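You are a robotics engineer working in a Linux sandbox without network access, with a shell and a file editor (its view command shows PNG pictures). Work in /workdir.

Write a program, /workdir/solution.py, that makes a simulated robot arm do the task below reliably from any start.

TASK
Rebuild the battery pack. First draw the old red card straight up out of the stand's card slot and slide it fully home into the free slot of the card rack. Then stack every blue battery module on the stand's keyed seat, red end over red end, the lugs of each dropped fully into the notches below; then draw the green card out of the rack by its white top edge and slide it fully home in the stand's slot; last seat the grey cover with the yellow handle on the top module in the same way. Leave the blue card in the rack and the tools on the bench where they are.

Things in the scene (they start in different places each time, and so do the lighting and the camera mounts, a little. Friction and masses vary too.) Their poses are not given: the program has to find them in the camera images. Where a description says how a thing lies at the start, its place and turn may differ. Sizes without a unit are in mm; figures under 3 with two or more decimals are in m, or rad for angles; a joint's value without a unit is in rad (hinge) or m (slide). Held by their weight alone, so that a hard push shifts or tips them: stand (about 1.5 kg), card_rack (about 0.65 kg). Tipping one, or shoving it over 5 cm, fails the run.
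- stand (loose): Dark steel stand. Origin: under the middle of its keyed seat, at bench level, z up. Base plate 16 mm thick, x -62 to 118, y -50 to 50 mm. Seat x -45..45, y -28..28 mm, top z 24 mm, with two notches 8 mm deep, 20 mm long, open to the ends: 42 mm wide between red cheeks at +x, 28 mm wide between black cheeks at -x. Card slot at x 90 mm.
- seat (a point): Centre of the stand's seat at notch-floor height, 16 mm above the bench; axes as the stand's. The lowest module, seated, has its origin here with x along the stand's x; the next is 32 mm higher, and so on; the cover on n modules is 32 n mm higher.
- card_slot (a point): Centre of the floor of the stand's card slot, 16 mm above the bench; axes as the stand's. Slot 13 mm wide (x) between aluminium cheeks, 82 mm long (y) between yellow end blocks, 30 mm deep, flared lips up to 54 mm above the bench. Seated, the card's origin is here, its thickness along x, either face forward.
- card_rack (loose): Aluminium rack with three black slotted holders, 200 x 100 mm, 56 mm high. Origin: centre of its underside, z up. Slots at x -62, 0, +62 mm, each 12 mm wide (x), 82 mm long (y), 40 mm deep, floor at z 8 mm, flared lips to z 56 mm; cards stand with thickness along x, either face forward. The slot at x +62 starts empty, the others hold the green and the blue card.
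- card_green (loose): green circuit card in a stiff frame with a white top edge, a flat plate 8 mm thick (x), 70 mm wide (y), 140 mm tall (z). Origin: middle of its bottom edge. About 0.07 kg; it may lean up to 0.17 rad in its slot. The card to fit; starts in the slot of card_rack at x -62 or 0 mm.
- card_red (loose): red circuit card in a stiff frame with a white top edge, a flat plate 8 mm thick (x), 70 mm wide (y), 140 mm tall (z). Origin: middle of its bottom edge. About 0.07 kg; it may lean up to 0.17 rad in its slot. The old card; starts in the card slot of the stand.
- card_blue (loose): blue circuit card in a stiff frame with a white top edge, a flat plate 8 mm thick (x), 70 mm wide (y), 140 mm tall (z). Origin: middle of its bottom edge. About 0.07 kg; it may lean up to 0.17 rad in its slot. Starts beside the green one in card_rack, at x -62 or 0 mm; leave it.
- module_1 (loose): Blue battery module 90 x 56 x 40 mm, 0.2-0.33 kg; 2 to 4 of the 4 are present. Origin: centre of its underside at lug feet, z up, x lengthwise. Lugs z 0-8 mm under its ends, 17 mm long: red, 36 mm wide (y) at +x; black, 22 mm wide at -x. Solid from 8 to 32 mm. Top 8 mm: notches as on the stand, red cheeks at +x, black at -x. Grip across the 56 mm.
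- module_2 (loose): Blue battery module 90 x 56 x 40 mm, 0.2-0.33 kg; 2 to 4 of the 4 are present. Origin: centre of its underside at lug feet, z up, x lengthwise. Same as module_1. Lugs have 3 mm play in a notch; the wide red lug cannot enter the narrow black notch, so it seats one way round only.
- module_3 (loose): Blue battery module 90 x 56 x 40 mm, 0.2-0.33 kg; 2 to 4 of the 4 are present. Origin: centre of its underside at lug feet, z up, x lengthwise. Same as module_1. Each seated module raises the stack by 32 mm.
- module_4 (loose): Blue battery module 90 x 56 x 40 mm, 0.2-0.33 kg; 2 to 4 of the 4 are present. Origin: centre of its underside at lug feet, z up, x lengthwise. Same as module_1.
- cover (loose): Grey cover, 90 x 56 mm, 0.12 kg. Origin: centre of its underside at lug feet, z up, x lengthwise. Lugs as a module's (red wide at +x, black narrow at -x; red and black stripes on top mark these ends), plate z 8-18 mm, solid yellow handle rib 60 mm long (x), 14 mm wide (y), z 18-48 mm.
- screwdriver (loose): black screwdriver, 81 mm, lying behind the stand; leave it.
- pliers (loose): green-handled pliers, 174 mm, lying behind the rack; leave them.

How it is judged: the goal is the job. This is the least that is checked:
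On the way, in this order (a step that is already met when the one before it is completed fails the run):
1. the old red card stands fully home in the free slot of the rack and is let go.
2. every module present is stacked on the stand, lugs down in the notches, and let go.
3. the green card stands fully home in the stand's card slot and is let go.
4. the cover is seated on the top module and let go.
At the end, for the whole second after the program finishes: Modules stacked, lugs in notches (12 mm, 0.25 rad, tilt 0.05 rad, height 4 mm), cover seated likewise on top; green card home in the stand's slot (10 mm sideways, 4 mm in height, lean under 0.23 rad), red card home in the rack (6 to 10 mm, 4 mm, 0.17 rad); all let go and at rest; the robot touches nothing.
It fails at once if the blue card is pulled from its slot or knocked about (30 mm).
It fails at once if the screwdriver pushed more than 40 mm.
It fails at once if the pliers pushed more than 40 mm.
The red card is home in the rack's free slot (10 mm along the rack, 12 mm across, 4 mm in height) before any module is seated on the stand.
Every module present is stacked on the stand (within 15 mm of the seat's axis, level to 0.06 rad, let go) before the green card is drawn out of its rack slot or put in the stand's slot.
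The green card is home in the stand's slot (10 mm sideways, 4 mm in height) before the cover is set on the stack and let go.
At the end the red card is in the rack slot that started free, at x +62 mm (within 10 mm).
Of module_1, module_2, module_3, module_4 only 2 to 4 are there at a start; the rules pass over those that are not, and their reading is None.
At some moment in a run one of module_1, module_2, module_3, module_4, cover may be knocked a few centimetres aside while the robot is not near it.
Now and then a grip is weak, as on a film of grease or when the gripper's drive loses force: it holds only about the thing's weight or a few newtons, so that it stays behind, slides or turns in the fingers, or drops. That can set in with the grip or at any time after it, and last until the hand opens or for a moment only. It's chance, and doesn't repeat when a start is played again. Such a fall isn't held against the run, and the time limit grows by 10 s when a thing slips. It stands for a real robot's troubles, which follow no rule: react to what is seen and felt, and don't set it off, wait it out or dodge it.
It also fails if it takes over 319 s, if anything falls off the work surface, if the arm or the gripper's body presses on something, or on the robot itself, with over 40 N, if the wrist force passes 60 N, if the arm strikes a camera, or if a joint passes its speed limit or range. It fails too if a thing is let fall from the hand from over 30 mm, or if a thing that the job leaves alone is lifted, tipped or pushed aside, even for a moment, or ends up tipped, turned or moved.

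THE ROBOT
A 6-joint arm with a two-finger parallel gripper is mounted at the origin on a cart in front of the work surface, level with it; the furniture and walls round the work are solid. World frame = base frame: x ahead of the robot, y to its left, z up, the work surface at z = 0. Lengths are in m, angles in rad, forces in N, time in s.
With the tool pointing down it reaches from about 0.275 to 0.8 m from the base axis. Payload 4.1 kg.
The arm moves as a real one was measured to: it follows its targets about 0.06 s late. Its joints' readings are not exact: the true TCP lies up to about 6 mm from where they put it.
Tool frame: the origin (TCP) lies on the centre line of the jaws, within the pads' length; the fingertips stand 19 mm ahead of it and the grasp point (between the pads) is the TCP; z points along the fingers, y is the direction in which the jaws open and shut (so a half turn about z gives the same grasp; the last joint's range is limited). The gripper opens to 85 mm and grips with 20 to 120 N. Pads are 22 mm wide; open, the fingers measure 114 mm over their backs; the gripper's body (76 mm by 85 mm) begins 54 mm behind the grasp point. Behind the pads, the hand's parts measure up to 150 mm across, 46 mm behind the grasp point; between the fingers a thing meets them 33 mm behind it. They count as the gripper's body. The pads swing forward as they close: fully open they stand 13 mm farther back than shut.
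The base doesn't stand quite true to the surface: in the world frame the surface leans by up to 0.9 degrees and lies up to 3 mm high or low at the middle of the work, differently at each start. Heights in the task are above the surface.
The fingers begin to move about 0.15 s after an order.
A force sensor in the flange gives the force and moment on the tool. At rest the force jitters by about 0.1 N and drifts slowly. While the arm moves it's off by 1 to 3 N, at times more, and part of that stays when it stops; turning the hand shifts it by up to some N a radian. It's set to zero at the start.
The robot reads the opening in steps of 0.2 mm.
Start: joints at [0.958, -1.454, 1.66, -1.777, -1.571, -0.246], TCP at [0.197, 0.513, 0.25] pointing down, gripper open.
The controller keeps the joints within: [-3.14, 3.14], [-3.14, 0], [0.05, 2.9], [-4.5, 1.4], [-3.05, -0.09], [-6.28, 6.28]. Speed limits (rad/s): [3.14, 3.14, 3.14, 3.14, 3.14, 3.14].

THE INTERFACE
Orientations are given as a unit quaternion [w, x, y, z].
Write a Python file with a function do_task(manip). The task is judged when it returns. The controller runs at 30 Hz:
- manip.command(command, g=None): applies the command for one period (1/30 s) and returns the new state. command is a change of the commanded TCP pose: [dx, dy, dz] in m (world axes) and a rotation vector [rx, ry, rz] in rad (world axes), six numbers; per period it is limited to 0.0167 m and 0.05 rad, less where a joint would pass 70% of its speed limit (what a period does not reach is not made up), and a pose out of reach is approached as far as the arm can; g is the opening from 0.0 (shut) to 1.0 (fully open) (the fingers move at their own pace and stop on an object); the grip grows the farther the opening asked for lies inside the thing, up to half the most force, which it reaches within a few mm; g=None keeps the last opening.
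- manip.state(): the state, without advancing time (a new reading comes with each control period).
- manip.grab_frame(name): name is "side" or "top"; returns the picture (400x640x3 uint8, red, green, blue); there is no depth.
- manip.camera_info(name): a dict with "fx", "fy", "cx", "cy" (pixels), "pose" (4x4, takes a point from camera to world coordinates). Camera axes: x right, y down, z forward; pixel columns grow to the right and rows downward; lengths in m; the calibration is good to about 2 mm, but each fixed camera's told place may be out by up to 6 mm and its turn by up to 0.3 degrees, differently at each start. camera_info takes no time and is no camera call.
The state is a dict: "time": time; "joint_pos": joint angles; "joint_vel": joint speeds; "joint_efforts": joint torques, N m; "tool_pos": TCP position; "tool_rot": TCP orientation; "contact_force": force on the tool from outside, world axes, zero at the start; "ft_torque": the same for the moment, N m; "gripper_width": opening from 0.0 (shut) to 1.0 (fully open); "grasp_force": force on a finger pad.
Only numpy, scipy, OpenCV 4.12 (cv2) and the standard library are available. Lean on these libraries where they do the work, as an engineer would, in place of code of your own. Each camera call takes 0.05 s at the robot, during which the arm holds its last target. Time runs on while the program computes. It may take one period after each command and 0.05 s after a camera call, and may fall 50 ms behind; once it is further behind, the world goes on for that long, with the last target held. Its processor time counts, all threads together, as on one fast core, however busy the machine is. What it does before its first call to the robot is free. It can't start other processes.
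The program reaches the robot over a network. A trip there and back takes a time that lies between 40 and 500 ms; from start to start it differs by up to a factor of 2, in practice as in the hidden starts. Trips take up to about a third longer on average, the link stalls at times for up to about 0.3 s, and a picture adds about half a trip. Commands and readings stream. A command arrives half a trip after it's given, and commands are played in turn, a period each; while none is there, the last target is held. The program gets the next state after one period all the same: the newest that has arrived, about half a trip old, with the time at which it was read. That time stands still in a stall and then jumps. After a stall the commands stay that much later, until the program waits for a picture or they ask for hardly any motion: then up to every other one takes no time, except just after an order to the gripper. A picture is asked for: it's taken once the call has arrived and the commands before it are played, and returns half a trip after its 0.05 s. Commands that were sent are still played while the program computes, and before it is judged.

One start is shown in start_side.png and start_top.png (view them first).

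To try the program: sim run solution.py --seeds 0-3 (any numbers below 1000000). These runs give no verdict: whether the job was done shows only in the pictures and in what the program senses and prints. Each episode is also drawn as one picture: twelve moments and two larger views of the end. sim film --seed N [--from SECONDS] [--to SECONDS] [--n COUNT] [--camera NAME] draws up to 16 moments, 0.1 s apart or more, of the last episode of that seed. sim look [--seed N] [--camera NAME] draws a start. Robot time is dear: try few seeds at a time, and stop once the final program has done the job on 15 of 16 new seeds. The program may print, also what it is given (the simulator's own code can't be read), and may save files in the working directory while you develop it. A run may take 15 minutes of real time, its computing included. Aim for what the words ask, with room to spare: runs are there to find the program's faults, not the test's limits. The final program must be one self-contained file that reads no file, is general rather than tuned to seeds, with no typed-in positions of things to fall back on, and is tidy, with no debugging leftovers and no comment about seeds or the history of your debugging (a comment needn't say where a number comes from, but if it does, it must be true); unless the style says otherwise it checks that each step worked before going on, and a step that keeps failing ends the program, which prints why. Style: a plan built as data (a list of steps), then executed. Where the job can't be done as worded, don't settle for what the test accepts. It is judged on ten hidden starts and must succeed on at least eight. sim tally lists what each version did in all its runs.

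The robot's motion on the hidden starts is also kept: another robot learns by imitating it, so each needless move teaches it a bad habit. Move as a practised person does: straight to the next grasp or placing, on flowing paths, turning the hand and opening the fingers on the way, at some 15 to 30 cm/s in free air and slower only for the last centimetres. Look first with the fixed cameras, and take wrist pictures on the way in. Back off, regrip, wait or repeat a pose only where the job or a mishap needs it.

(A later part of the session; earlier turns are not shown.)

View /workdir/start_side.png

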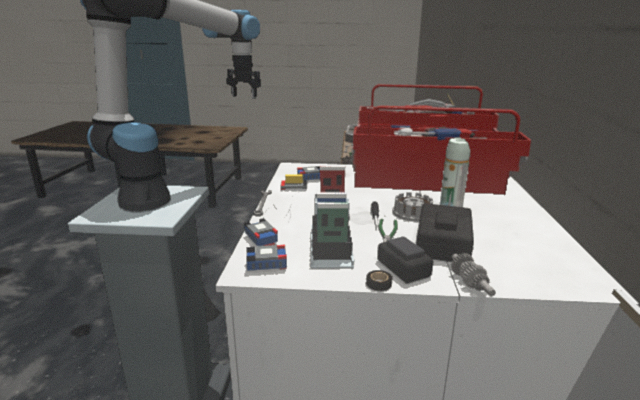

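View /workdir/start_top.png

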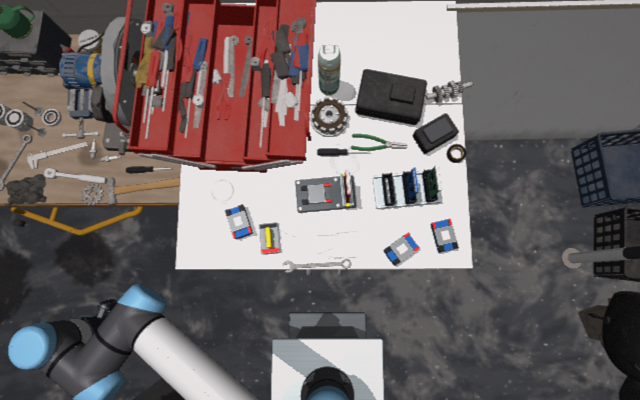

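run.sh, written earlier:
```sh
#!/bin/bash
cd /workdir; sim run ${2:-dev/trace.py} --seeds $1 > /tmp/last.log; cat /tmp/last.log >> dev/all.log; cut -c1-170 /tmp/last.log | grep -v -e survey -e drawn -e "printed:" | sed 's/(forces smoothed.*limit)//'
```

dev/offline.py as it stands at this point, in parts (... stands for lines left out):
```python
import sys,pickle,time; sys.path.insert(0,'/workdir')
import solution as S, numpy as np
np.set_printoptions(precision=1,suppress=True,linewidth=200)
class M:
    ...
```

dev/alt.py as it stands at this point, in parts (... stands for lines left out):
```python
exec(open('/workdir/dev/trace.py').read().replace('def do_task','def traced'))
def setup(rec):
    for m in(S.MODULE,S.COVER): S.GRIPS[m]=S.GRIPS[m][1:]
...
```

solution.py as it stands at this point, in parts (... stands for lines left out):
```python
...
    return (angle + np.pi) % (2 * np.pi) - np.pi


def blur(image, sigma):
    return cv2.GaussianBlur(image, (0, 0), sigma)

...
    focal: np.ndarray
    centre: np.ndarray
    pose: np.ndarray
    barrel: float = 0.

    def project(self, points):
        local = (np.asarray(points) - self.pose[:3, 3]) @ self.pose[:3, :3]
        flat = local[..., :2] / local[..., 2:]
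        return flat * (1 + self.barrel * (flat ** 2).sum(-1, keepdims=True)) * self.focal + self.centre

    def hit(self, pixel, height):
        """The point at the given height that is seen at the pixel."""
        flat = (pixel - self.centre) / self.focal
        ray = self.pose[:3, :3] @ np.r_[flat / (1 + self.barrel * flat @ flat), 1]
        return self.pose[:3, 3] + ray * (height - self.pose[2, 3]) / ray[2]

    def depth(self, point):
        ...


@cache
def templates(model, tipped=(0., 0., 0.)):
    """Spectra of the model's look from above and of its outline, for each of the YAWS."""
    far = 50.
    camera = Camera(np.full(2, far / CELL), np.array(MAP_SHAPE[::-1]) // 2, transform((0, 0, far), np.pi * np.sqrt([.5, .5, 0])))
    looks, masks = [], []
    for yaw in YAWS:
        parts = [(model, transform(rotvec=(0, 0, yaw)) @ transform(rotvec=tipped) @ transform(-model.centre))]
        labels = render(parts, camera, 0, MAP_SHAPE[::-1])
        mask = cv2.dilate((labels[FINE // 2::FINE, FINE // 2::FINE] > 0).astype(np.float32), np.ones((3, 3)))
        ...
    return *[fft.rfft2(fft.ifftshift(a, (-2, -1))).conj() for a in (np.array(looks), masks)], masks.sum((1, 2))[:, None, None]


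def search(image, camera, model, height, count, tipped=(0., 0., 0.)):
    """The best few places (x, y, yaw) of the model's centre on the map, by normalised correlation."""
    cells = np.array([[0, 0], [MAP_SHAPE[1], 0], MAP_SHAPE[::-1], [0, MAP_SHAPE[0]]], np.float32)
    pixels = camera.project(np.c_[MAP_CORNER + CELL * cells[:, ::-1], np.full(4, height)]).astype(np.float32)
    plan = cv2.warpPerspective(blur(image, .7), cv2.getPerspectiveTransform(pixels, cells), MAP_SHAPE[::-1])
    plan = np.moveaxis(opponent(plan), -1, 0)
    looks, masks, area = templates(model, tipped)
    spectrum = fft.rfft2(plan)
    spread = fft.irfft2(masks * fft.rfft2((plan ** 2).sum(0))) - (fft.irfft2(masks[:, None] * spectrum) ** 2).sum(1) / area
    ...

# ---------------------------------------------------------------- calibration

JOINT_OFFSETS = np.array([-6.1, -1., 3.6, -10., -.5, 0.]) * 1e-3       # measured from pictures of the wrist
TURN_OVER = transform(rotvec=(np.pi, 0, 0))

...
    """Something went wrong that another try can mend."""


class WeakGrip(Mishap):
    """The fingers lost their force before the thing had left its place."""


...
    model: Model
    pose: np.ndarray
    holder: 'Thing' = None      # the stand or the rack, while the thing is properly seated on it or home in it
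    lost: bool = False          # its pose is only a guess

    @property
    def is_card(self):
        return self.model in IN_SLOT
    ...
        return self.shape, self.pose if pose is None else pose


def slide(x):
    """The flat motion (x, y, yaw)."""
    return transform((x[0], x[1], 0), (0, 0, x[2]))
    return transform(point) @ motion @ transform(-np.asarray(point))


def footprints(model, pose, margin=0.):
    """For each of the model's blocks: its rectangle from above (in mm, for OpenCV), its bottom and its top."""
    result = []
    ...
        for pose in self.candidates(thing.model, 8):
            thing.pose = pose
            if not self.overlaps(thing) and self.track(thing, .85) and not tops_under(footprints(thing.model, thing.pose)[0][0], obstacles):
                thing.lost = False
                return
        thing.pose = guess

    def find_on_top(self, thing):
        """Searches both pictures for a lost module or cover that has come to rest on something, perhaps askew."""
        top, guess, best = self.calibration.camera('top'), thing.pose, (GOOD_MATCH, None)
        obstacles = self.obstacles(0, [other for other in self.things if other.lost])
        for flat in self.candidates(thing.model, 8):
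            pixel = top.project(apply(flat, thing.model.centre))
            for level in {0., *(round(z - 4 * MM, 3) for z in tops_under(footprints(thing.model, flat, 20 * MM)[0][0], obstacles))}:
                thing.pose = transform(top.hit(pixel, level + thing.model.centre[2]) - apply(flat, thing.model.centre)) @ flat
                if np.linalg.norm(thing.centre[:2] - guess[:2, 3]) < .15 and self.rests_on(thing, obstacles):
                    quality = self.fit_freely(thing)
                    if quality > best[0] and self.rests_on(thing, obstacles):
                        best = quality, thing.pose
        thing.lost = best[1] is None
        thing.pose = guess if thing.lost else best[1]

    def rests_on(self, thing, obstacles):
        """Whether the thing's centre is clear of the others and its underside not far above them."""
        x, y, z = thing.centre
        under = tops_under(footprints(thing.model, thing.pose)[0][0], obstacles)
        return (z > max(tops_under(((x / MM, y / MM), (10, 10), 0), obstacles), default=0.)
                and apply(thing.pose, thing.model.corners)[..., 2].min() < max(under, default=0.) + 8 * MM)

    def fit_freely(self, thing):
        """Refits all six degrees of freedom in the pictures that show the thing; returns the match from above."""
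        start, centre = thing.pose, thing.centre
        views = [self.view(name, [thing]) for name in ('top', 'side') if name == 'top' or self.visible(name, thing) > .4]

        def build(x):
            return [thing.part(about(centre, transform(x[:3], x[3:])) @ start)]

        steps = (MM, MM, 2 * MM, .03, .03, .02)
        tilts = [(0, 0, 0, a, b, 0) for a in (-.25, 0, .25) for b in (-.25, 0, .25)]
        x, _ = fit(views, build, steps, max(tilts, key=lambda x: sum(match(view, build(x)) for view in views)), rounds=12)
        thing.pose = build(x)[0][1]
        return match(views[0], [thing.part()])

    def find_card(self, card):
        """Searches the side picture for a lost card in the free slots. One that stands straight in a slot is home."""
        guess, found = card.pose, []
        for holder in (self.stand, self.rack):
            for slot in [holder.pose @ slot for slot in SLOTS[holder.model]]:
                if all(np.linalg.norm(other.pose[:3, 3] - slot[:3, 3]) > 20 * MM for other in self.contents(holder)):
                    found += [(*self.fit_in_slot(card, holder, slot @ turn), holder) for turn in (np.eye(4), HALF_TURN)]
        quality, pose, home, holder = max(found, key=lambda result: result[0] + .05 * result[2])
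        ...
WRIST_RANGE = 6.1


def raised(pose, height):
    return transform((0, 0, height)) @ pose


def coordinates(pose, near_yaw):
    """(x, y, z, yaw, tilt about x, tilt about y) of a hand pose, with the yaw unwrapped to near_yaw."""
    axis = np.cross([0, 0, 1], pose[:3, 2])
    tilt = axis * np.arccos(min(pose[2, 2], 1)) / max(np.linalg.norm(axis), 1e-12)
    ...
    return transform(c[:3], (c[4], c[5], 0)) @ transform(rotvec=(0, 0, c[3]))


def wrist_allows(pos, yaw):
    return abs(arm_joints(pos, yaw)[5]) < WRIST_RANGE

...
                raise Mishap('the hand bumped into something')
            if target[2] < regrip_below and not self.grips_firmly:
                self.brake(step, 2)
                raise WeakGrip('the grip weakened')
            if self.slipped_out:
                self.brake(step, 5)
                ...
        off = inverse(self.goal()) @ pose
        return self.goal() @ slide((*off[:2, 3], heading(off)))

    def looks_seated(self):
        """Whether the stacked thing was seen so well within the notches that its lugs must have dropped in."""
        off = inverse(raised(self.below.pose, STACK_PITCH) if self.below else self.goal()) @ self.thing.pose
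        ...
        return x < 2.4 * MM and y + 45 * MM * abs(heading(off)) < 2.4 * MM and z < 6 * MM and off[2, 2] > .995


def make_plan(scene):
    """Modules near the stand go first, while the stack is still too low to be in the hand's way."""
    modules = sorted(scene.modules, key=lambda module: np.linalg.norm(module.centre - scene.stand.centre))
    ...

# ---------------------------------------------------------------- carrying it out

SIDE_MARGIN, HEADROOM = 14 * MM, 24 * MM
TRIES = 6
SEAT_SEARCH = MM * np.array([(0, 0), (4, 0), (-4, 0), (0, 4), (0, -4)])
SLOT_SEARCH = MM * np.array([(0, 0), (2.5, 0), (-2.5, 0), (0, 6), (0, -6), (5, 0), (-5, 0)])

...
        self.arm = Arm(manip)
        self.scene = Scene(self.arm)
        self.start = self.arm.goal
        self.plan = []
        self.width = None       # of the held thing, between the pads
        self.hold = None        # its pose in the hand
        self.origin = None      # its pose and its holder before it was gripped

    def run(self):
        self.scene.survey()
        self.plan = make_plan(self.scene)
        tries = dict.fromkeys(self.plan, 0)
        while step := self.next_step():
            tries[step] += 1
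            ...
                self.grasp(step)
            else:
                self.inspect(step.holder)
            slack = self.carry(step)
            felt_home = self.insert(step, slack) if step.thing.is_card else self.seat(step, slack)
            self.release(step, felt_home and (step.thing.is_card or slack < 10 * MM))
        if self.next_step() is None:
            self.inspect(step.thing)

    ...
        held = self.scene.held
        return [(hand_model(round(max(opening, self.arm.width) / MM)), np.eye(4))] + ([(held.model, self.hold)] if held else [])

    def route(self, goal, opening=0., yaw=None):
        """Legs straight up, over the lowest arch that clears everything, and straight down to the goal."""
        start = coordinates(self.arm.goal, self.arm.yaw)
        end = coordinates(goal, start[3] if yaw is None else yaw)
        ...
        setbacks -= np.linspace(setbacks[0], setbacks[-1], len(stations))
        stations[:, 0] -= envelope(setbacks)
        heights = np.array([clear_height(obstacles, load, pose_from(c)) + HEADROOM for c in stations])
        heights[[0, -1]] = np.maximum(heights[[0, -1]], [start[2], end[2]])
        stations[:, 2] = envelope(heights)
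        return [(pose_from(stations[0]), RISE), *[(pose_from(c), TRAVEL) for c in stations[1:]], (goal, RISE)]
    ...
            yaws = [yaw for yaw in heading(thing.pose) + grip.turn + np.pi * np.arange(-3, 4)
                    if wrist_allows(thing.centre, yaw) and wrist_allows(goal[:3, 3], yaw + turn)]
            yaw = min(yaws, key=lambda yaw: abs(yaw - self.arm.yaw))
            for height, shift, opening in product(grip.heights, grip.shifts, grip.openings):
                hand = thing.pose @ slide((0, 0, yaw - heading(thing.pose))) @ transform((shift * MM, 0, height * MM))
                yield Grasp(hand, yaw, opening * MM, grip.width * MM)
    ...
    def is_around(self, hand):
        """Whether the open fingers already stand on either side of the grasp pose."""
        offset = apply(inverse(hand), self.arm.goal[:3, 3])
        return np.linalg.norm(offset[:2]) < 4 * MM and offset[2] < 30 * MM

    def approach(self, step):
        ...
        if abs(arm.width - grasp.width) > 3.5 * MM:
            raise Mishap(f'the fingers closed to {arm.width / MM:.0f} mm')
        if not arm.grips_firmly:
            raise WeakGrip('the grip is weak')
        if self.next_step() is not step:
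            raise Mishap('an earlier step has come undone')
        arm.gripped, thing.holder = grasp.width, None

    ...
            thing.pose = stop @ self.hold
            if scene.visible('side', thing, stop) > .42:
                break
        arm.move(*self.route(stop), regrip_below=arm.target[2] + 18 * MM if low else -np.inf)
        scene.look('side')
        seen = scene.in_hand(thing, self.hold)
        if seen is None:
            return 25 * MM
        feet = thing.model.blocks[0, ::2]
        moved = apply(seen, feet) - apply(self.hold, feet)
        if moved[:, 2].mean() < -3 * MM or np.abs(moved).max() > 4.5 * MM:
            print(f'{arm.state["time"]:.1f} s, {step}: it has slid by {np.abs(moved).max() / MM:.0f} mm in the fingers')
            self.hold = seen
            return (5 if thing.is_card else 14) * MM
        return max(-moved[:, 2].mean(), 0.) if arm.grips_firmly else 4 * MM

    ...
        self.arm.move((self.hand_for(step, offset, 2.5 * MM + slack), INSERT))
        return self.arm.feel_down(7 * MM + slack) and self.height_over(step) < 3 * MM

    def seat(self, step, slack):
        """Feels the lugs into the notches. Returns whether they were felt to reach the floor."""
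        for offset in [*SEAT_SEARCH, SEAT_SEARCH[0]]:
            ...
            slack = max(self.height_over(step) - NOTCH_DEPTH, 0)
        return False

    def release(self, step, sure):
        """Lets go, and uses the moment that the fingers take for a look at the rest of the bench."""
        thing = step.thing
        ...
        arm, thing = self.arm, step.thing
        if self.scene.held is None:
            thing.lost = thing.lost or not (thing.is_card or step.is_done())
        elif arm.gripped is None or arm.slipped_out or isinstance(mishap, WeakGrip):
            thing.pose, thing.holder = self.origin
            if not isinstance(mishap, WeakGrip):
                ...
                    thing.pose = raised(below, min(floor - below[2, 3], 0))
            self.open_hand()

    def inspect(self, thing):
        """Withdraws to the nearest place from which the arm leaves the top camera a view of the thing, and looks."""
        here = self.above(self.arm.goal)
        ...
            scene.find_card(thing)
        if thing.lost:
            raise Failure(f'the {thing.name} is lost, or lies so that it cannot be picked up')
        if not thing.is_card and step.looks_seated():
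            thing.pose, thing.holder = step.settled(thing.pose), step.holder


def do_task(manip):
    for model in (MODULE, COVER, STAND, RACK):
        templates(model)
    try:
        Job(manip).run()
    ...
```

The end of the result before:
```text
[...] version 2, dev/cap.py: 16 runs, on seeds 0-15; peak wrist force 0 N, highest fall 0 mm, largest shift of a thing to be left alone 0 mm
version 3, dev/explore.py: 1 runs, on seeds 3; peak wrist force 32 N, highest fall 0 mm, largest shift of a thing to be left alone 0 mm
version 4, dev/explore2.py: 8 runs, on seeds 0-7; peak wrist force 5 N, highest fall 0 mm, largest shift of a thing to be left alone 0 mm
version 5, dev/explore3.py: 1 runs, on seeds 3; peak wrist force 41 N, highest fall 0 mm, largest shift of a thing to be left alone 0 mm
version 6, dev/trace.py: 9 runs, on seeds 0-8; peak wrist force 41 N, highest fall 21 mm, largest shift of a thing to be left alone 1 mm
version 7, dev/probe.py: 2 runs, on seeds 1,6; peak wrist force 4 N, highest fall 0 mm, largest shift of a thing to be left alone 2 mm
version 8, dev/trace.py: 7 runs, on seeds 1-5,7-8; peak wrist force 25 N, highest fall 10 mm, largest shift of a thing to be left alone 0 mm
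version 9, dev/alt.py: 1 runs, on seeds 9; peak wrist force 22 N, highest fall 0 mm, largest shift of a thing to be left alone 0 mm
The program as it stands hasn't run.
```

View /workdir/start_side.png

View /workdir/start_top.png

```bash
cd /workdir && grep -n "WEAK\| s, " dev/all.log | tail -50; tail -90 dev/all.log | cut -c1-170
```

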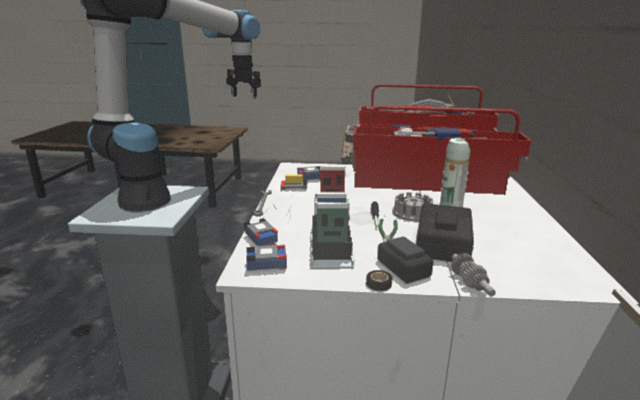

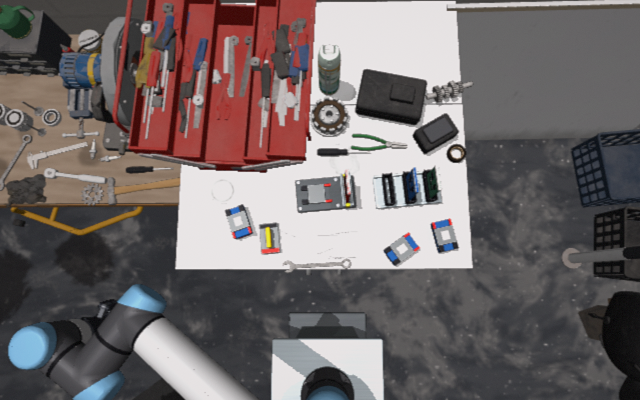

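```text
1:seed 1: ran (53.7 s, 1.35 s of it while the program computed)
18:    31.6 s, module 2 to the stand: it has slid by 4 mm in the fingers
30:seed 3: ran (67.65 s, 1.42 s of it while the program computed)
50:    36.2 s, cover to the stand: it or its neighbour is not where it was
59:seed 7: ran (63.22 s, 1.71 s of it while the program computed)
69:    15.1 s, module 1 to the stand: it has slid by 14 mm in the fingers
74:    23.5 s, module 2 to the stand: it has slid by 12 mm in the fingers
79:    31.1 s, module 4 to the stand: it has slid by 12 mm in the fingers
99:seed 8: ran (85.28 s, 2.46 s of it while the program computed)
108:    16.4 s, module 3 to the stand: it has slid by 11 mm in the fingers
114:    25.1 s, module 2 to the stand: it has slid by 14 mm in the fingers
121:    34.8 s, module 1 to the stand: it has slid by 14 mm in the fingers
131:    53.9 s, cover to the stand: it has slid by 12 mm in the fingers
137:    60.2 s, cover to the stand: it was not felt to be home
142:    65.7 s, cover to the stand: it has slid by 35 mm in the fingers
148:    73.4 s, cover to the stand: it was not felt to be home
153:    78.9 s, cover to the stand: it has slid by 17 mm in the fingers
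159:    WEAK at [65.1 65.1]
165:seed 9: ran (45.36 s, 1.04 s of it while the program computed)
193:seed 2: ran (52.63 s, 1.43 s of it while the program computed)
222:seed 4: ran (55.02 s, 1.18 s of it while the program computed)
240:    28.1 s, module 3 to the stand: the grip weakened
255:seed 5: ran (81.26 s, 3.57 s of it while the program computed)
265:    15.6 s, module 2 to the stand: it has slid by 6 mm in the fingers
267:    18.8 s, module 2 to the stand: it may not be home, and needs a look
271:    21.6 s, module 2 to the stand: it or its neighbour is not where it was
276:    26.6 s, module 2 to the stand: it has slid by 12 mm in the fingers
278:    29.8 s, module 2 to the stand: it may not be home, and needs a look
288:    41.0 s, module 2 to the stand: it may not be home, and needs a look
293:    46.8 s, module 1 to the stand: the grip weakened
296:    50.0 s, module 1 to the stand: it has slid by 5 mm in the fingers
299:    54.3 s, module 1 to the stand: it may not be home, and needs a look
316:    WEAK at [46.7 46.7 46.8]
     16.9 release module 1 True at [-0.  -0.  -0.4 -0. ] peakF 15.5
     19.1    side check module 2 True [-0.5 -0.5] 0.88
            seen module 1 True vs put [-0.2  0.3  4.3] vs stand [-0.2  0.2  4.2]
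     20.4 grasp module 2 w 55.0 hold [  0.2   0.  -24.9] turn -0.64
     22.1    in hand [1.7] 0.9
     23.7 release module 2 True at [-0.1  0.1  0.1  0. ] peakF 14.8
     26.5    side check module 3 True [ 0.1 -0.7] 0.89
            seen module 2 True vs put [-0.2  0.4 -0.4] vs stand [-0.4  0.6  1.8]
     27.8 grasp module 3 w 55.0 hold [  0.   0. -25.] turn -0.16
    28.1 s, module 3 to the stand: the grip weakened
     29.3    side check module 3 True [ 2.7 -0.5] 0.88
     30.5 grasp module 3 w 55.0 hold [  0.   0. -25.] turn -0.16
     32.9    in hand [1.4] 0.92
     34.8 release module 3 True at [-0.1  0.2  0.2 -0.1] peakF 14.4
            seen module 3 True vs put [-0.6  0.3 -6.8] vs stand [-1.   0.8 -6.1]
     39.1 grasp green card w 7.0 hold [   0.    0. -130.] turn 3.02
     41.5    in hand [ 0.8  9.1 -0.5] 0.78
     44.0 release green card True at [-0.1  0.5  0.6  0. ] peakF 16.5
     48.0 grasp cover w 13.0 hold [  0.2   0.  -42. ] turn -1.57
     50.1    in hand [2.3] 0.9
     51.9 release cover True at [-0.2  0.1 -1.4  0.1] peakF 15.6
            seen cover True vs put [-0.7 -0.4 -1.6] vs stand [-1.5  0.3 -6.6]
    The pack is rebuilt.
    KEY 358498
seed 5: ran (81.26 s, 3.57 s of it while the program computed)
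  peaks (forces smoothed over 0.04 s; joint_speed as a share of its limit): {'wrist_N': 25.27, 'joint_speed': 0.54}
  printed:
      0.5 survey [('stand', [485.0, -20.0]), ('red card', [469.0, -109.0]), ('rack', [598.0, -290.0]), ('green card', [598.0, -289.0]), ('blue card', [580.0, -349.0]), ('
      5.8 grasp red card w 7.0 hold [  -0.    0. -130.] turn 3.03
      7.5    in hand [1.  0.4 0.7] 0.88
     10.4 release red card True at [-0.1 -0.3 -0.7 -0.1] peakF 9.2
     12.5    side check module 2 True [-0.1 -1.4] 0.87
     13.8 grasp module 2 w 55.0 hold [  0.1   0.  -24.9] turn -0.31
     15.6    in hand [-6.7 -9.5] 0.87
    15.6 s, module 2 to the stand: it has slid by 6 mm in the fingers
     18.5 release module 2 False at [0.2 0.1 0.8 0. ] peakF 14.9
    18.8 s, module 2 to the stand: it may not be home, and needs a look
     20.2    find_on_bench module 2 LOST None [  487.    -22.4    16.  -1746.2     0.      0. ]
     20.2    find_on_top module 2  None [ 463.8  -93.2   48.9 1318.1 -113.8  148.6]
     21.6    side check module 2 False [-4.4  0.9] 0.34
    21.6 s, module 2 to the stand: it or its neighbour is not where it was
     22.8    find_on_bench module 2 LOST None [ 463.7  -93.1   48.9 1318.1 -113.8  148.6]
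     22.8    find_on_top module 2  None [  487.4   -19.9    24.4 -1752.6    65.3   -24. ]
     25.7 grasp module 2 w 54.8 hold [ -0.1   0.  -25. ] turn 0.0
     26.6    in hand [ -8.9 -72.5] 0.88
    26.6 s, module 2 to the stand: it has slid by 12 mm in the fingers
     29.5 release module 2 False at [0.2 0.1 0.  0. ] peakF 11.0
    29.8 s, module 2 to the stand: it may not be home, and needs a look
     31.3    find_on_bench module 2 LOST None [  486.8   -22.4    16.  -1746.2     0.      0. ]
     31.3    find_on_top module 2  None [  488.6   -20.5    18.9 -1741.     91.4   -51.7]
     34.2 grasp module 2 w 55.2 hold [ -0.1   0.  -25.1] turn -0.01
     35.1    in hand [0.4] 0.8
     36.1    SEARCH [4. 0.] stopped at 7.2
     37.0    SEARCH [-4.  0.] stopped at 6.9
     37.9    SEARCH [0. 4.] stopped at 7.8
     38.9    SEARCH [ 0. -4.] stopped at 6.7
     40.7 release module 2 False at [ 0.   0.1  6.8 -0. ] peakF 16.7
    41.0 s, module 2 to the stand: it may not be home, and needs a look
     42.5    find_on_bench module 2 LOST None [  486.9   -22.1    16.  -1746.2     0.      0. ]
     42.5    find_on_top module 2  None [  488.2   -20.9    19.4 -1734.1    71.1   -36.4]
            seen module 2 True vs put [-1.8  1.2  4.9] vs stand [-1.8  1.4  4.8]
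     46.4 grasp module 1 w 55.0 hold [ -0.   0. -25.] turn -1.56
    46.8 s, module 1 to the stand: the grip weakened
     48.1 grasp module 1 w 55.0 hold [  0.   0. -25.] turn -1.56
     50.0    in hand [  -1.8 -161.8] 0.89
    50.0 s, module 1 to the stand: it has slid by 5 mm in the fingers
     52.6    SEARCH [4. 0.] stopped at 4.9
     53.8 release module 1 False at [ 4.  -0.   3.2  0. ] peakF 18.3
    54.3 s, module 1 to the stand: it may not be home, and needs a look
     56.1    find_on_bench module 1 LOST None [  485.6   -28.6    48.  -1742.2     0.      0. ]
     56.1    find_on_top module 1  None [  488.6   -26.5    49.6 -1752.4    11.8   -67.1]
     59.0 grasp module 1 w 55.8 hold [  0.    0.  -25.1] turn 0.01
     60.0    in hand [1.] 0.87
     61.3 release module 1 True at [ 0.1  0.1  3.8 -0.1] peakF 7.0
     61.6    find_on_bench cover  None [  489.3   100.9     0.  -1593.6     0.      0. ]
            seen module 1 True vs put [ 0.1  0.2 -5.7] vs stand [-0.9  0.9 -4.3]
     65.3 grasp green card w 7.0 hold [   0.1    0.  -129.9] turn -3.03
     67.4    in hand [  1.3 -15.2   0.4] 0.79
     70.1 release green card True at [0.2 0.6 0.8 0. ] peakF 14.1
     74.2 grasp cover w 13.1 hold [  0.    0.  -41.9] turn -0.16
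     75.8    in hand [1.8] 0.85
     77.8 release cover True at [ 0.1  0.2 -0.6 -0. ] peakF 14.4
            seen cover True vs put [  0.   -0.1 -10.2] vs stand [ -0.3   0.5 -12.4]
    The pack is rebuilt.
    KEY 321559
    WEAK at [46.7 46.7 46.8]
seed 2 drawn, picture: /workdir/pics/film_47_2.png
seed 4 drawn, picture: /workdir/pics/film_47_4.png
seed 5 drawn, picture: /workdir/pics/film_47_5.png
3 run
```

```bash
cd /workdir && cp solution.py dev/v3.py && cat > /tmp/ed.py <<'EOF'
s=open('/workdir/solution.py').read()
def rep(a,b,n=1):
    global s
    assert s.count(a)==n,(s.count(a),a)
    s=s.replace(a,b)
# tidy
rep("    barrel: float = 0.\n","")
rep("""        flat = local[..., :2] / local[..., 2:]
        return flat * (1 + self.barrel * (flat ** 2).sum(-1, keepdims=True)) * self.focal + self.centre
""","""        return local[..., :2] / local[..., 2:] * self.focal + self.centre
""")
rep("""        flat = (pixel - self.centre) / self.focal
        ray = self.pose[:3, :3] @ np.r_[flat / (1 + self.barrel * flat @ flat), 1]
""","""        ray = self.pose[:3, :3] @ np.r_[(pixel - self.centre) / self.focal, 1]
""")
rep("def templates(model, tipped=(0., 0., 0.)):","def templates(model):")
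rep(" @ transform(rotvec=tipped) @ transform(-model.centre)"," @ transform(-model.centre)")
rep("def search(image, camera, model, height, count, tipped=(0., 0., 0.)):","def search(image, camera, model, height, count):")
rep("templates(model, tipped)","templates(model)")
rep("# measured from pictures of the wrist","# estimated from pictures of the wrist and from touches")
# geometry helpers together
helpers=[]
for head,tail in [("def slide(x):","def footprints("),("def raised(pose, height):","def wrist_allows(")]:
    i,j=s.index(head),s.index(tail); helpers.append(s[i:j]); s=s[:i]+s[j:]
rep("def blur(image, sigma):","".join(helpers)+"def blur(image, sigma):")
rep('"""(x, y, z, yaw, tilt about x, tilt about y) of a hand pose, with','"""(x, y, z, yaw, tilt about x, tilt about y) of a pose, with')
# false start
rep('''class WeakGrip(Mishap):
    """The fingers lost their force before the thing had left its place."""''','''class FalseStart(Mishap):
    """A lift has to be given up while the thing is still at its place."""''')
rep("raise WeakGrip('the grip weakened')","raise FalseStart('the grip weakened')")
rep("raise WeakGrip('the grip is weak')","raise FalseStart('the grip is weak')")
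rep("raise Mishap('an earlier step has come undone')","raise FalseStart('an earlier step has come undone')")
rep("    lost: bool = False          # its pose is only a guess\n","    lost: bool = False          # its pose is only a guess\n    askew: bool = False         # it rests on something, at a height and a tilt that are only roughly known\n")
rep("""                thing.lost = False
                return
        thing.pose = guess
""","""                thing.lost = thing.askew = False
                return
        thing.pose = guess
""")
i,j=s.index("    def find_on_top(self, thing):"),s.index("    def rests_on(")
s=s[:i]+'''    def find_on_top(self, thing):
        """Searches both pictures for a lost module or cover that has come to rest on something, near where it was lost."""
        top, guess, best = self.calibration.camera('top'), thing.pose, (GOOD_MATCH, None)
        obstacles = self.obstacles(0, [other for other in self.things if other.lost])
        starts = [pose_from(np.r_[coordinates(guess, 0)[:4], 0, 0])]
        for flat in self.candidates(thing.model, 8):
            centre = apply(flat, thing.model.centre)
            levels = {0., *(round(z - 4 * MM, 3) for z in tops_under(footprints(thing.model, flat, 20 * MM)[0][0], obstacles))}
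            starts += [transform(top.hit(top.project(centre), level + centre[2]) - centre) @ flat for level in levels]
        for thing.pose in starts:
            near = np.linalg.norm(thing.centre[:2] - guess[:2, 3]) < .15
            if near and self.rests_on(thing, obstacles) and self.visible('top', thing) > IN_VIEW:
                quality = self.fit_freely(thing)
                if quality > best[0] and self.rests_on(thing, obstacles):
                    best = quality, thing.pose
        thing.lost, thing.askew = best[1] is None, True
        thing.pose = guess if thing.lost else best[1]

'''+s[j:]
i,j=s.index("    def fit_freely(self, thing):"),s.index("    def find_card(")
s=s[:i]+'''    def fit_freely(self, thing):
        """Refits the thing in the pictures that show it, level unless a tilt fits clearly better; returns the match from above."""
        start, centre = thing.pose, thing.centre
        views = [self.view(name, [thing]) for name in ('top', 'side') if name == 'top' or self.visible(name, thing) > .4]

        def build(x):
            return [thing.part(about(centre, pose_from(np.r_[x, 0, 0])) @ start)]

        def likeness(x):
            return np.mean([match(view, build(x)) for view in views])

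        steps = (MM, MM, 2 * MM, .02, .03, .03)
        level, _ = fit(views, build, steps[:4])
        tilts = [(*level, a, b) for a, b in product((-.25, 0, .25), repeat=2)]
        tilted, _ = fit(views, build, steps, max(tilts, key=likeness), rounds=12)
        clearly = np.hypot(*tilted[4:]) > .13 and likeness(tilted) > likeness(level) + .01
        thing.pose = build(tilted if clearly else level)[0][1]
        return match(views[0], [thing.part()])

'''+s[j:]
i,j=s.index("    def looks_seated(self):"),s.index("def make_plan(")
s=s[:i]+'''    def is_keyed(self, pose):
        """Whether a stacked thing at this pose has its lugs so well within the notches that they must have dropped in."""
        off = inverse(self.below.pose if self.below else self.goal()) @ pose
        return max(abs(off[0, 3]), abs(off[1, 3]) + 45 * MM * abs(heading(off))) < 2.6 * MM


'''+s[j:]
rep("""SIDE_MARGIN, HEADROOM = 14 * MM, 24 * MM
TRIES = 6
""","""SIDE_MARGIN, HEADROOM, LIFT_OFF = 14 * MM, 24 * MM, 35 * MM
DOUBTFUL = 10 * MM      # with this much doubt about how low a module hangs, a touch does not prove it seated
TRIES = 8
""")
rep("""        self.plan = []
        self.width = None ""","""        self.plan = []
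        self.spots = []         # where the modules and the cover stood on the bench at first
        self.width = None """)
rep("""        self.plan = make_plan(self.scene)
""","""        self.plan, self.spots = make_plan(self.scene), [thing.pose for thing in self.scene.loose()]
""")
rep("""            slack = self.carry(step)
            felt_home = self.insert(step, slack) if step.thing.is_card else self.seat(step, slack)
            self.release(step, felt_home and (step.thing.is_card or slack < 10 * MM))
""","""            if step.thing.askew:
                self.set_aside(step.thing)
            else:
                slack = self.carry(step)
                self.release(step, self.insert(step, slack) if step.thing.is_card else self.seat(step, slack))
""")
rep("def route(self, goal, opening=0., yaw=None):","def route(self, goal, opening=0., yaw=None, lift=0.):")
rep('"""Legs straight up, over the lowest arch','"""Legs straight up by lift at least, over the lowest arch')
rep("[start[2], end[2]])","[start[2] + lift, end[2]])")
rep("""            for height, shift, opening in product(grip.heights, grip.shifts, grip.openings):""",
    """            for height, shift, opening in product(grip.heights[-1:] if thing.askew else grip.heights, grip.shifts, grip.openings):""")
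rep("< 4 * MM and offset[2] < 30 * MM","< 6 * MM and offset[2] < LIFT_OFF")
rep("""        arm.move(*self.route(stop), regrip_below=arm.target[2] + 18 * MM if low else -np.inf)
""","""        arm.move(*self.route(stop, lift=LIFT_OFF if low else 0.), regrip_below=arm.target[2] + 20 * MM if low else -np.inf)
""")
rep("if moved[:, 2].mean() < -3 * MM or np.abs(moved).max() > 4.5 * MM:","if moved[:, 2].mean() < -3.5 * MM or np.abs(moved).max() > 5 * MM:")
rep("return (5 if thing.is_card else 14) * MM","return 5 * MM if thing.is_card else DOUBTFUL")
i,j=s.index("    def seat(self, step, slack):"),s.index("    def release(self")
s=s[:i]+'''    def touch_down(self, step, offset, slack):
        """Feels down from over the notches. Returns the height over the goal at which the thing was stopped, or nan."""
        self.lower_to(step, offset, NOTCH_DEPTH + 2 * MM + slack)
        return self.height_over(step) if self.arm.feel_down(NOTCH_DEPTH + 6 * MM + 1.5 * slack) else np.nan

    def seat(self, step, slack):
        """Feels the lugs into the notches. Returns whether they were felt to go straight to the floor.

        If they stop short, the places round about are tried until one turns out clearly lower than another.
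        """
        heights = [self.touch_down(step, SEAT_SEARCH[0], slack)]
        if slack >= DOUBTFUL or np.isnan(heights[0]):
            return False
        if heights[0] < (NOTCH_DEPTH + slack) / 2:
            return True
        for offset in SEAT_SEARCH[1:]:
            heights.append(self.touch_down(step, offset, heights[0]))
            if np.isnan(heights[-1]) or heights[-1] < heights[0] - 5 * MM:
                return False
            if heights[-1] > heights[0] + 5 * MM:
                break
        self.touch_down(step, SEAT_SEARCH[0], heights[0])
        return False

    def set_aside(self, thing):
        """Puts a thing that was picked up askew on a free spot of the bench, to settle flat for a true grip."""
        obstacles = self.scene.obstacles(25 * MM, [thing])
        free = [spot for spot in self.spots if not tops_under(footprints(thing.model, spot)[0][0], obstacles)]
        if not free:
            raise Failure(f'there is no free spot for the {thing.name}')
        spot = min(free, key=lambda spot: np.linalg.norm(spot[:2, 3] - thing.centre[:2]))
        hands = [spot @ turn @ inverse(self.hold) for turn in (np.eye(4), HALF_TURN)]
        hand = min(hands, key=lambda hand: abs(wrap(heading(hand) - self.arm.yaw)))
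        self.arm.move(*self.route(raised(hand, 20 * MM), lift=LIFT_OFF))
        self.arm.feel_down(35 * MM)
        thing.pose, thing.lost = hand @ self.hold, True
        self.open_hand()

'''+s[j:]
i,j=s.index("        elif arm.gripped is None or arm.slipped_out or isinstance"),s.index("    def inspect(self")
s=s[:i]+'''        elif isinstance(mishap, FalseStart):
            thing.pose, thing.holder = self.origin
            arm.gripped = None
            arm.wait_for(lambda: arm.reading()[2] > arm.target[2] - 2 * MM, 1.)
            arm.feel_down((arm.goal @ self.hold)[2, 3] - thing.pose[2, 3])
            self.open_hand()
        elif arm.gripped is None or arm.slipped_out:
            thing.pose, thing.holder, thing.lost = self.origin[0], None, True
            below = arm.hand @ self.hold
            if np.linalg.norm(below[:2, 3] - thing.pose[:2, 3]) > 25 * MM:
                floor = clear_height(self.scene.obstacles(0, [thing]), [(thing.model, np.eye(4))], below)
                thing.pose = raised(below, min(floor - below[2, 3], 0))
            self.open_hand()

'''+s[j:]
rep("""        if not thing.is_card and step.looks_seated():
            thing.pose, thing.holder = step.settled(thing.pose), step.holder
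""","""        if thing.askew and thing.pose[2, 2] > .999:
            self.check_seat(step)

    def check_seat(self, step):
        \"\"\"Takes a thing that was found lying level as seated if, measured at the seat's height, it is keyed in.\"\"\"
        thing, found = step.thing, step.thing.pose
        thing.pose = step.settled(found)
        if self.scene.track(thing) and step.is_keyed(thing.pose):
            thing.holder, thing.askew = step.holder, False
        else:
            thing.pose = found
""")
open('/workdir/solution.py','w').write(s)
EOF
python /tmp/ed.py && python -c "import solution" && grep -n WeakGrip solution.py
cat > dev/fault.py <<'EOF'
"""Fault injection for testing the recovery paths; the scenario comes from dev/scenario.txt, by start key."""
exec(open('/workdir/dev/trace.py').read().replace('def do_task','def traced'))
def setup(rec):
    key='%06d'%int(abs(rec.m.camera_info('top')['pose'][0,3])*1e6)
    faults=eval(open('/workdir/dev/scenario.txt').read())[key]   # {nth grasp: (kind, ...)}
    st=dict(n=-1,f=None,job=None,t0=None)
    def grasped(j,r,step):
        st['n']+=1; f=st['f']=faults.get(st['n']); st.update(job=j,z0=j.arm.target.copy(),t0=None,step=step)
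        if f and f[0]=='hold':
            print('   FAULT hold off by',f[1:]); j.hold=j.hold@S.transform(np.array(f[1])*1e-3,(0,0,f[2])); st['f']=None
            if len(f)>3: j.scene.in_hand=lambda t,h:(j.scene.__dict__.pop('in_hand'),None if f[3]=='doubt' else h)[1]
    after(S.Job,'grasp',grasped)
    def hook(c,g):
        f,j=st['f'],st['job']
        if not f: return c,g
        if j.scene.held is None: st['f']=None; return c,g
        # ('open', distance travelled mm, extra opening mm, ticks)
        if st['t0'] is None and np.linalg.norm(j.arm.target[:3]-st['z0'][:3])>=f[1]*1e-3:
            st['t0']=0; st['w']=j.arm.width; print(T(j),'   FAULT',f)
        if st['t0'] is not None:
            st['t0']+=1
            if st['t0']<=f[3]: return c,(st['w']+f[2]*1e-3)/.085
            st['f']=None; return c,(j.width-.008)/.085
        return c,g
    rec.hook=hook
    ff=S.Scene.fit_freely
    def fit_freely(s,t):
        q=ff(s,t); print('        free',round(q,3),S.coordinates(S.inverse(s.stand.pose)@t.pose,0)*1e3); return q
    S.Scene.fit_freely=fit_freely
    after(S.Step,'is_keyed',lambda s,r,p:print('        keyed',r,rel(s.below.pose if s.below else s.goal(),p)))
    after(S.Job,'touch_down',lambda j,r,s,o,sl:print(T(j),'   touch',o*1e3,round(r*1e3,1)))
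def do_task(m): traced(m,setup)
EOF
cat > dev/scenario.txt <<'EOF'
{'345141':{1:('hold',(0,8,0),0,'doubt'), 4:('hold',(5,0,0),0,'blind')},
 '361148':{0:('open',0,1.5,60), 2:('open',0,1.5,60), 4:('open',90,3,8)},
 '327247':{0:('hold',(4,0,0),0,'blind'),1:('hold',(0,0,0),0,'doubt'), 2:('hold',(5,0,0),0,'doubt')},
 '325923':{0:('open',14,2,8), 2:('open',170,3,8)}}
EOF
dev/run.sh 0-3 dev/fault.py
```

```text
seed 0: ran (81.14 s, 2.09 s of it while the program computed)
  peaks : {'wrist_N': 30.88, 'joint_speed': 0.56}
      5.7 grasp red card w 7.3 hold [  -0.1    0.  -130. ] turn -2.7
      7.1    in hand [-0.1  1.5 -1. ] 0.95
      9.9 release red card True at [-0.4 -0.4 -0.4  0. ] peakF 19.4
     11.7    side check module 1 True [ 0. -1.] 0.89
     11.7    side check module 2 True [ 0. -0.] 0.95
     12.9 grasp module 1 w 55.0 hold [ -0.4   0.  -24.9] turn -1.33
       FAULT hold off by ((0, 8, 0), 0, 'doubt')
     18.0    touch [0. 0.] 8.1
     18.0 release module 1 False at [0.2 0.  8.1 0.1] peakF 25.1
    18.3 s, module 1 to the stand: it may not be home, and needs a look
     19.8    find_on_bench module 1 LOST None [  535.    -46.5    16.  -1958.5     0.      0. ]
            free 0.98 [   0.8   -3.4    8.    -3.3 -141.4   10.1]
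            free 0.981 [   0.7   -5.4   16.2   -3.8 -161.5   10.7]
            free 0.98 [   1.    -5.7   17.1   -5.4 -164.7    2.8]
     19.8    find_on_top module 1  None [  529.7   -44.9    16.2 -1962.4    71.    145.5]
     22.7 grasp module 1 w 55.0 hold [  0.    0.  -32.7] turn 0.01
     29.7    find_on_bench module 1  None [ 435.7 -217.7    0.  -656.9    0.     0. ]
     30.8    side check module 1 True [ 0.3 -1. ] 0.88
     30.8    side check module 2 True [ 0. -0.] 0.95
     32.1 grasp module 1 w 55.0 hold [ -0.1   0.  -25. ] turn -1.3
     33.9    in hand [1.] 0.93
     36.3    touch [0. 0.] 0.3
     36.3 release module 1 True at [0.  0.  0.3 0.1] peakF 9.5
            seen module 1 True vs put [0.1 0.1 3.8] vs stand [0.1 0.1 3.9]
     39.9 grasp module 3 w 55.0 hold [  0.1   0.  -25. ] turn 0.75
       FAULT hold off by ((5, 0, 0), 0, 'blind')
     42.5    touch [0. 0.] 7.5
     42.5    SEARCH [4. 0.] stopped at 7.5
     44.9    touch [4. 0.] -0.3
     44.9 release module 3 False at [ 4.1  0.1 -0.3  0.1] peakF 15.1
    45.2 s, module 3 to the stand: it may not be home, and needs a look
     46.7    find_on_bench module 3 LOST None [  533.7   -50.1    48.  -1955.8     0.      0. ]
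            free 0.988 [-0.2 -0.5 52.2  4.7  0.   0. ]
            free 0.988 [-0.3 -0.7 53.8  5.1  0.   0. ]
     46.7    find_on_top module 3  None [  534.6   -45.7    53.8 -1952.7     0.      0. ]
            keyed True [-0.4 -0.  32.  -0.8]
     48.6    side check module 2 True [-0.1 -0.6] 0.89
            seen module 3 True vs put [-3.6 -3.  -8.8] vs stand [ 0.6 -2.9 -6.7]
     49.9 grasp module 2 w 55.0 hold [  0.2   0.  -25.1] turn -1.06
     52.0    in hand [0.9] 0.94
     53.5    touch [0. 0.] 0.1
     53.5 release module 2 True at [0.1 0.1 0.1 0.1] peakF 12.4
            seen module 2 True vs put [ 0.  -0.6 13.8] vs stand [ 0.4 -1.9 10.5]
     57.5 grasp module 4 w 55.0 hold [ -0.   0. -25.] turn -0.69
     59.8    in hand [1.5] 0.94
     61.4    touch [0. 0.] -0.8
     61.4 release module 4 True at [ 0.1  0.1 -0.8 -0. ] peakF 12.9
            seen module 4 True vs put [0.2 0.  2.7] vs stand [ 0.4 -0.9  7.9]
     65.2 grasp green card w 7.0 hold [  -0.    0. -130.] turn 2.71
     67.4    in hand [ 0.6 -8.9  0.6] 0.78
     69.9 release green card True at [0.  0.3 0.2 0.1] peakF 15.5
     73.9 grasp cover w 12.8 hold [ -0.2   0.  -42.1] turn -0.84
     76.0    in hand [0.7] 0.94
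     77.7    touch [0. 0.] -0.5
     77.7 release cover True at [ 0.1  0.2 -0.5  0. ] peakF 20.3
            seen cover True vs put [ 0.2 -0.9  0. ] vs stand [ 0.4 -1.2  4.7]
    The pack is rebuilt.
    KEY 345141
seed 1: ran (79.99 s, 2.41 s of it while the program computed)
  peaks : {'wrist_N': 22.22, 'joint_speed': 0.57}
      5.8 grasp red card w 7.0 hold [   0.1    0.  -129.9] turn 2.68
      5.8    FAULT ('open', 0, 1.5, 60)
    6.2 s, red card to the rack: the grip weakened
      9.2 grasp red card w 7.0 hold [   0.    0. -130.] turn 2.68
    9.5 s, red card to the rack: the grip weakened
     12.6 grasp red card w 7.0 hold [   0.    0. -130.] turn 2.68
     12.6    FAULT ('open', 0, 1.5, 60)
    12.9 s, red card to the rack: the grip weakened
     15.9 grasp red card w 7.0 hold [  -0.    0. -130.] turn 2.68
     17.5    in hand [-0.9 11.4  0.7] 0.94
     20.3 release red card True at [-0.2 -0.4 -0.2  0. ] peakF 11.7
     24.4 grasp module 1 w 55.0 hold [ -0.1   0.  -25. ] turn -0.52
     25.1    FAULT ('open', 90, 3, 8)
    25.9 s, module 1 to the stand: it slipped out of the fingers
     27.6    find_on_bench module 1 LOST None [  537.7     1.4    24.  -1214.5     0.     -0. ]
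            free 0.529 [-1.5 -3.8 18.7 11.7  0.   0. ]
            free 0.959 [ -59.4   -8.6   15.4   97.6  -37.8 -180.7]
            free 0.958 [ -60.2   -8.6   16.   102.1  -33.3 -156.6]
            free 0.674 [    4.6    -1.     15.  -3097.1     0.      0. ]
            free 0.675 [    3.9    -1.9    27.4 -3079.8     0.      0. ]
     27.6    find_on_top module 1  None [  508.8    54.3    15.4 -1116.7  -182.5   -27.7]
     31.0 grasp module 1 w 54.5 hold [  0.2   0.  -33. ] turn -0.1
     34.9    find_on_bench module 1  None [ 435.3  151.8    0.  -714.     0.     0. ]
     37.5 grasp module 1 w 55.0 hold [  0.1   0.  -24.9] turn -0.5
     39.2    in hand [-1.2] 0.9
     41.1    touch [0. 0.] -0.6
     41.1 release module 1 True at [ 0.2  0.2 -0.6  0.1] peakF 19.5
     43.5    side check module 3 True [-0.3 -0.7] 0.86
            seen module 1 True vs put [ 0.   0.  -0.3] vs stand [ 0.3  0.3 -0.2]
     44.8 grasp module 3 w 55.0 hold [  0.2   0.  -24.8] turn -2.02
     47.1    in hand [1.] 0.91
     48.6    touch [0. 0.] -0.5
     48.6 release module 3 True at [ 0.1  0.1 -0.5 -0. ] peakF 10.1
     48.9    find_on_bench module 2  None [  528.4   309.1     0.  -2944.4     0.      0. ]
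            seen module 3 True vs put [-0.3  0.  12.2] vs stand [-0.1  0.2 12.1]
     52.8 grasp module 2 w 55.0 hold [  0.2   0.  -24.9] turn 1.74
     55.0    in hand [0.6] 0.91
     56.6    touch [0. 0.] 0.2
     56.6 release module 2 True at [0.1 0.2 0.2 0. ] peakF 18.4
            seen module 2 True vs put [-0.2  0.   6.6] vs stand [-0.2  0.3 12.7]
     60.7 grasp green card w 7.0 hold [  -0.1    0.  -130.1] turn -2.68
     63.1    in hand [ 0.2 26.7  2.3] 0.89
     65.7 release green card True at [ 0.5  0.5 -0.4  0. ] peakF 16.9
     69.8 grasp cover w 12.8 hold [  0.4   0.  -41.8] turn -0.3
    70.1 s, cover to the stand: the grip weakened
     72.9 grasp cover w 12.8 hold [  0.2   0.  -41.9] turn -0.3
     75.1    in hand [-0.] 0.9
     76.8    touch [0. 0.] -0.9
     76.8 release cover True at [ 0.1  0.1 -0.9  0. ] peakF 14.3
            seen cover True vs put [ 0.5 -0.6 -5.7] vs stand [ 0.5 -0.2  0.6]
    The pack is rebuilt.
    KEY 361148
    WEAK at [ 9.5  9.5  9.5  9.6  9.6  9.6 70.1 70.1 70.1 70.2 70.2 70.2]
seed 2: ran (75.45 s, 2.48 s of it while the program computed)
  peaks : {'wrist_N': 23.24, 'joint_speed': 0.51}
      5.7 grasp red card w 7.0 hold [   0.    0. -130.] turn -3.09
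       FAULT hold off by ((4, 0, 0), 0, 'blind')
      8.4    SEARCH [2.5 0. ] stopped at 40.0
      9.6    SEARCH [-2.5  0. ] stopped at 40.1
     12.1 release red card True at [-2.6 -0.2  0.1 -0. ] peakF 11.2
     14.1    side check module 1 True [ 0.7 -0.7] 0.86
     15.4 grasp module 1 w 55.0 hold [ -0.2   0.  -24.9] turn 0.55
       FAULT hold off by ((0, 0, 0), 0, 'doubt')
     21.1    touch [0. 0.] -0.2
     21.1 release module 1 False at [ 0.4  0.2 -0.2  0.1] peakF 16.0
    21.3 s, module 1 to the stand: it may not be home, and needs a look
     23.0    find_on_bench module 1 LOST None [  526.7    -8.1    16.  -1897.9     0.      0. ]
            free 0.988 [ 0.6  0.1 16.8 -3.3  0.   0. ]
            free 0.987 [ 0.5  0.3 14.8 -3.6  0.   0. ]
            free 0.988 [ 0.8 -0.9 23.7 -1.8  0.   0. ]
     23.0    find_on_top module 1  None [  525.5    -8.1    23.7 -1899.8     0.      0. ]
            keyed True [ 0.6  0.1  0.  -0.2]
            seen module 1 True vs put [ 0.2 -0.1  0.9] vs stand [0.6 0.1 0.9]
     27.0 grasp module 2 w 54.8 hold [  0.2   0.  -25. ] turn -0.01
       FAULT hold off by ((5, 0, 0), 0, 'doubt')
     32.1    touch [0. 0.] 8.4
     32.1 release module 2 False at [ 0.3 -0.1  8.4  0. ] peakF 7.8
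    32.4 s, module 2 to the stand: it may not be home, and needs a look
     34.0    find_on_bench module 2 LOST None [  526.4    -8.1    48.  -1898.4     0.      0. ]
            free 0.984 [  -3.    -0.3   52.3    9.4   -4.8 -133.7]
            free 0.985 [-7.9 -0.4 55.6 20.7  0.   0. ]
     34.0    find_on_top module 2  None [  528.8     0.1    55.6 -1878.2     0.      0. ]
            keyed False [-8.8  0.4 32.  19.3]
     36.9 grasp module 2 w 54.5 hold [ -0.   0. -33.] turn -0.02
     41.7    find_on_bench module 2  None [  446.3  -252.6     0.  -2456.3     0.      0. ]
     42.8    side check module 2 True [ 0.4 -0.7] 0.85
     44.1 grasp module 2 w 55.0 hold [ -0.1   0.  -24.9] turn 0.56
     46.0    in hand [0.7] 0.9
     47.5    touch [0. 0.] -0.1
     47.5 release module 2 True at [ 0.1  0.1 -0.1  0. ] peakF 10.9
            seen module 2 True vs put [ 0.2  0.1 -4.6] vs stand [ 0.6  0.5 -2.8]
     51.6 grasp module 3 w 54.8 hold [  0.1   0.  -25. ] turn -1.41
     53.8    in hand [0.4] 0.91
     55.4    touch [0. 0.] 0.2
     55.4 release module 3 True at [0.1 0.2 0.2 0.1] peakF 10.1
     55.6    find_on_bench cover  None [406.2 228.1   0.  393.4   0.    0. ]
            seen module 3 True vs put [ 0.   0.1 -7.2] vs stand [ 0.4  0.5 -8.5]
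     59.5 grasp green card w 7.0 hold [   0.    0. -130.] turn 3.1
     61.7    in hand [  1.  -13.7   0.3] 0.77
     64.2 release green card True at [ 0.1  0.3 -0.5  0. ] peakF 13.7
     68.0 grasp cover w 12.8 hold [  0.   0. -42.] turn -2.3
     70.5    in hand [-0.1] 0.85
     72.2    touch [0. 0.] 0.1
     72.2 release cover True at [0.1 0.2 0.1 0. ] peakF 12.3
            seen cover True vs put [ 0.3 -1.3 -4.7] vs stand [ 0.6 -0.8 -9.5]
    The pack is rebuilt.
    KEY 327247
seed 3: ran (67.23 s, 2.43 s of it while the program computed)
  peaks : {'wrist_N': 24.49, 'joint_speed': 0.58}
      5.7 grasp red card w 7.0 hold [   0.    0. -130.] turn 2.85
      6.0    FAULT ('open', 14, 2, 8)
    6.7 s, red card to the rack: it slipped out of the fingers
      7.9    find_card red card  stand [  463.3   -86.5    16.  -1507.6     0.      0. ]
     11.0 grasp red card w 7.0 hold [  -0.    0. -130.] turn 2.85
     12.7    in hand [ 0.3 -1.3 -0.8] 0.94
     15.6 release red card True at [-0.  -0.   0.9 -0.1] peakF 5.0
     19.9 grasp module 1 w 55.0 hold [  0.5   0.  -25. ] turn 0.63
     21.0    FAULT ('open', 170, 3, 8)
     21.8    in hand [-15.2 298.3] 0.93
    21.8 s, module 1 to the stand: it has slid by 28 mm in the fingers
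    22.3 s, module 1 to the stand: it slipped out of the fingers
     24.2    find_on_bench module 1 LOST None [  460.1    -3.     34.  -1506.7  -246.6   -15.2]
            free 0.968 [ -49.1    1.1   16.    25.2    9.1 -295.4]
            free 0.962 [ -50.     0.6   16.6   24.9   -2.6 -270.8]
            free 0.682 [  11.     1.2   14.7 3105.8    0.     0. ]
            free 0.692 [   1.4    1.1   13.3 3117.3   -2.5  216.9]
     24.2    find_on_top module 1  None [  457.8    52.9    16.  -1482.4  -294.3   -27.8]
     27.6 grasp module 1 w 54.7 hold [ -0.    0.  -33.1] turn -0.02
     32.8    find_on_bench module 1  None [  460.7   291.4     0.  -2156.4     0.      0. ]
     35.5 grasp module 1 w 55.0 hold [  0.2   0.  -25. ] turn 0.65
     37.5    in hand [-0.] 0.9
     39.4    touch [0. 0.] -1.0
     39.4 release module 1 True at [ 0.  0. -1. -0.] peakF 8.5
     39.6    find_on_bench cover  None [ 397.3 -137.7    0.  -467.5    0.     0. ]
     42.0    side check module 2 True [-0.1 -0.9] 0.9
            seen module 1 True vs put [ 0.4 -0.1  3.1] vs stand [ 0.4 -0.   3.1]
     43.3 grasp module 2 w 55.0 hold [  0.3   0.  -25.3] turn -0.92
     45.4    in hand [1.1] 0.9
     47.0    touch [0. 0.] 1.6
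     47.0 release module 2 True at [-0.  -0.1  1.6 -0. ] peakF 6.5
            seen module 2 True vs put [ 0.3 -0.1  3.8] vs stand [ 0.5 -0.2  5.3]
     50.9 grasp green card w 7.0 hold [   0.    0. -130.] turn -2.85
     53.0    in hand [2.7 2.1 0.2] 0.82
     55.7 release green card True at [ 0.2  0.2 -0.7 -0. ] peakF 14.3
     57.5    side check cover True [ 1.1 -1.5] 0.83
     59.1 grasp cover w 58.4 hold [  0.1   0.  -42. ] turn -1.05
     61.8    in hand [  0.7 -16.8] 0.72
     63.9    touch [0. 0.] 1.4
     63.9 release cover True at [-0.   0.   1.4  0. ] peakF 13.7
            seen cover True vs put [ 0.1 -1.5 13.7] vs stand [ 0.4 -1.6 17.7]
    The pack is rebuilt.
    KEY 325923
    WEAK at [6.2]
4 run
```

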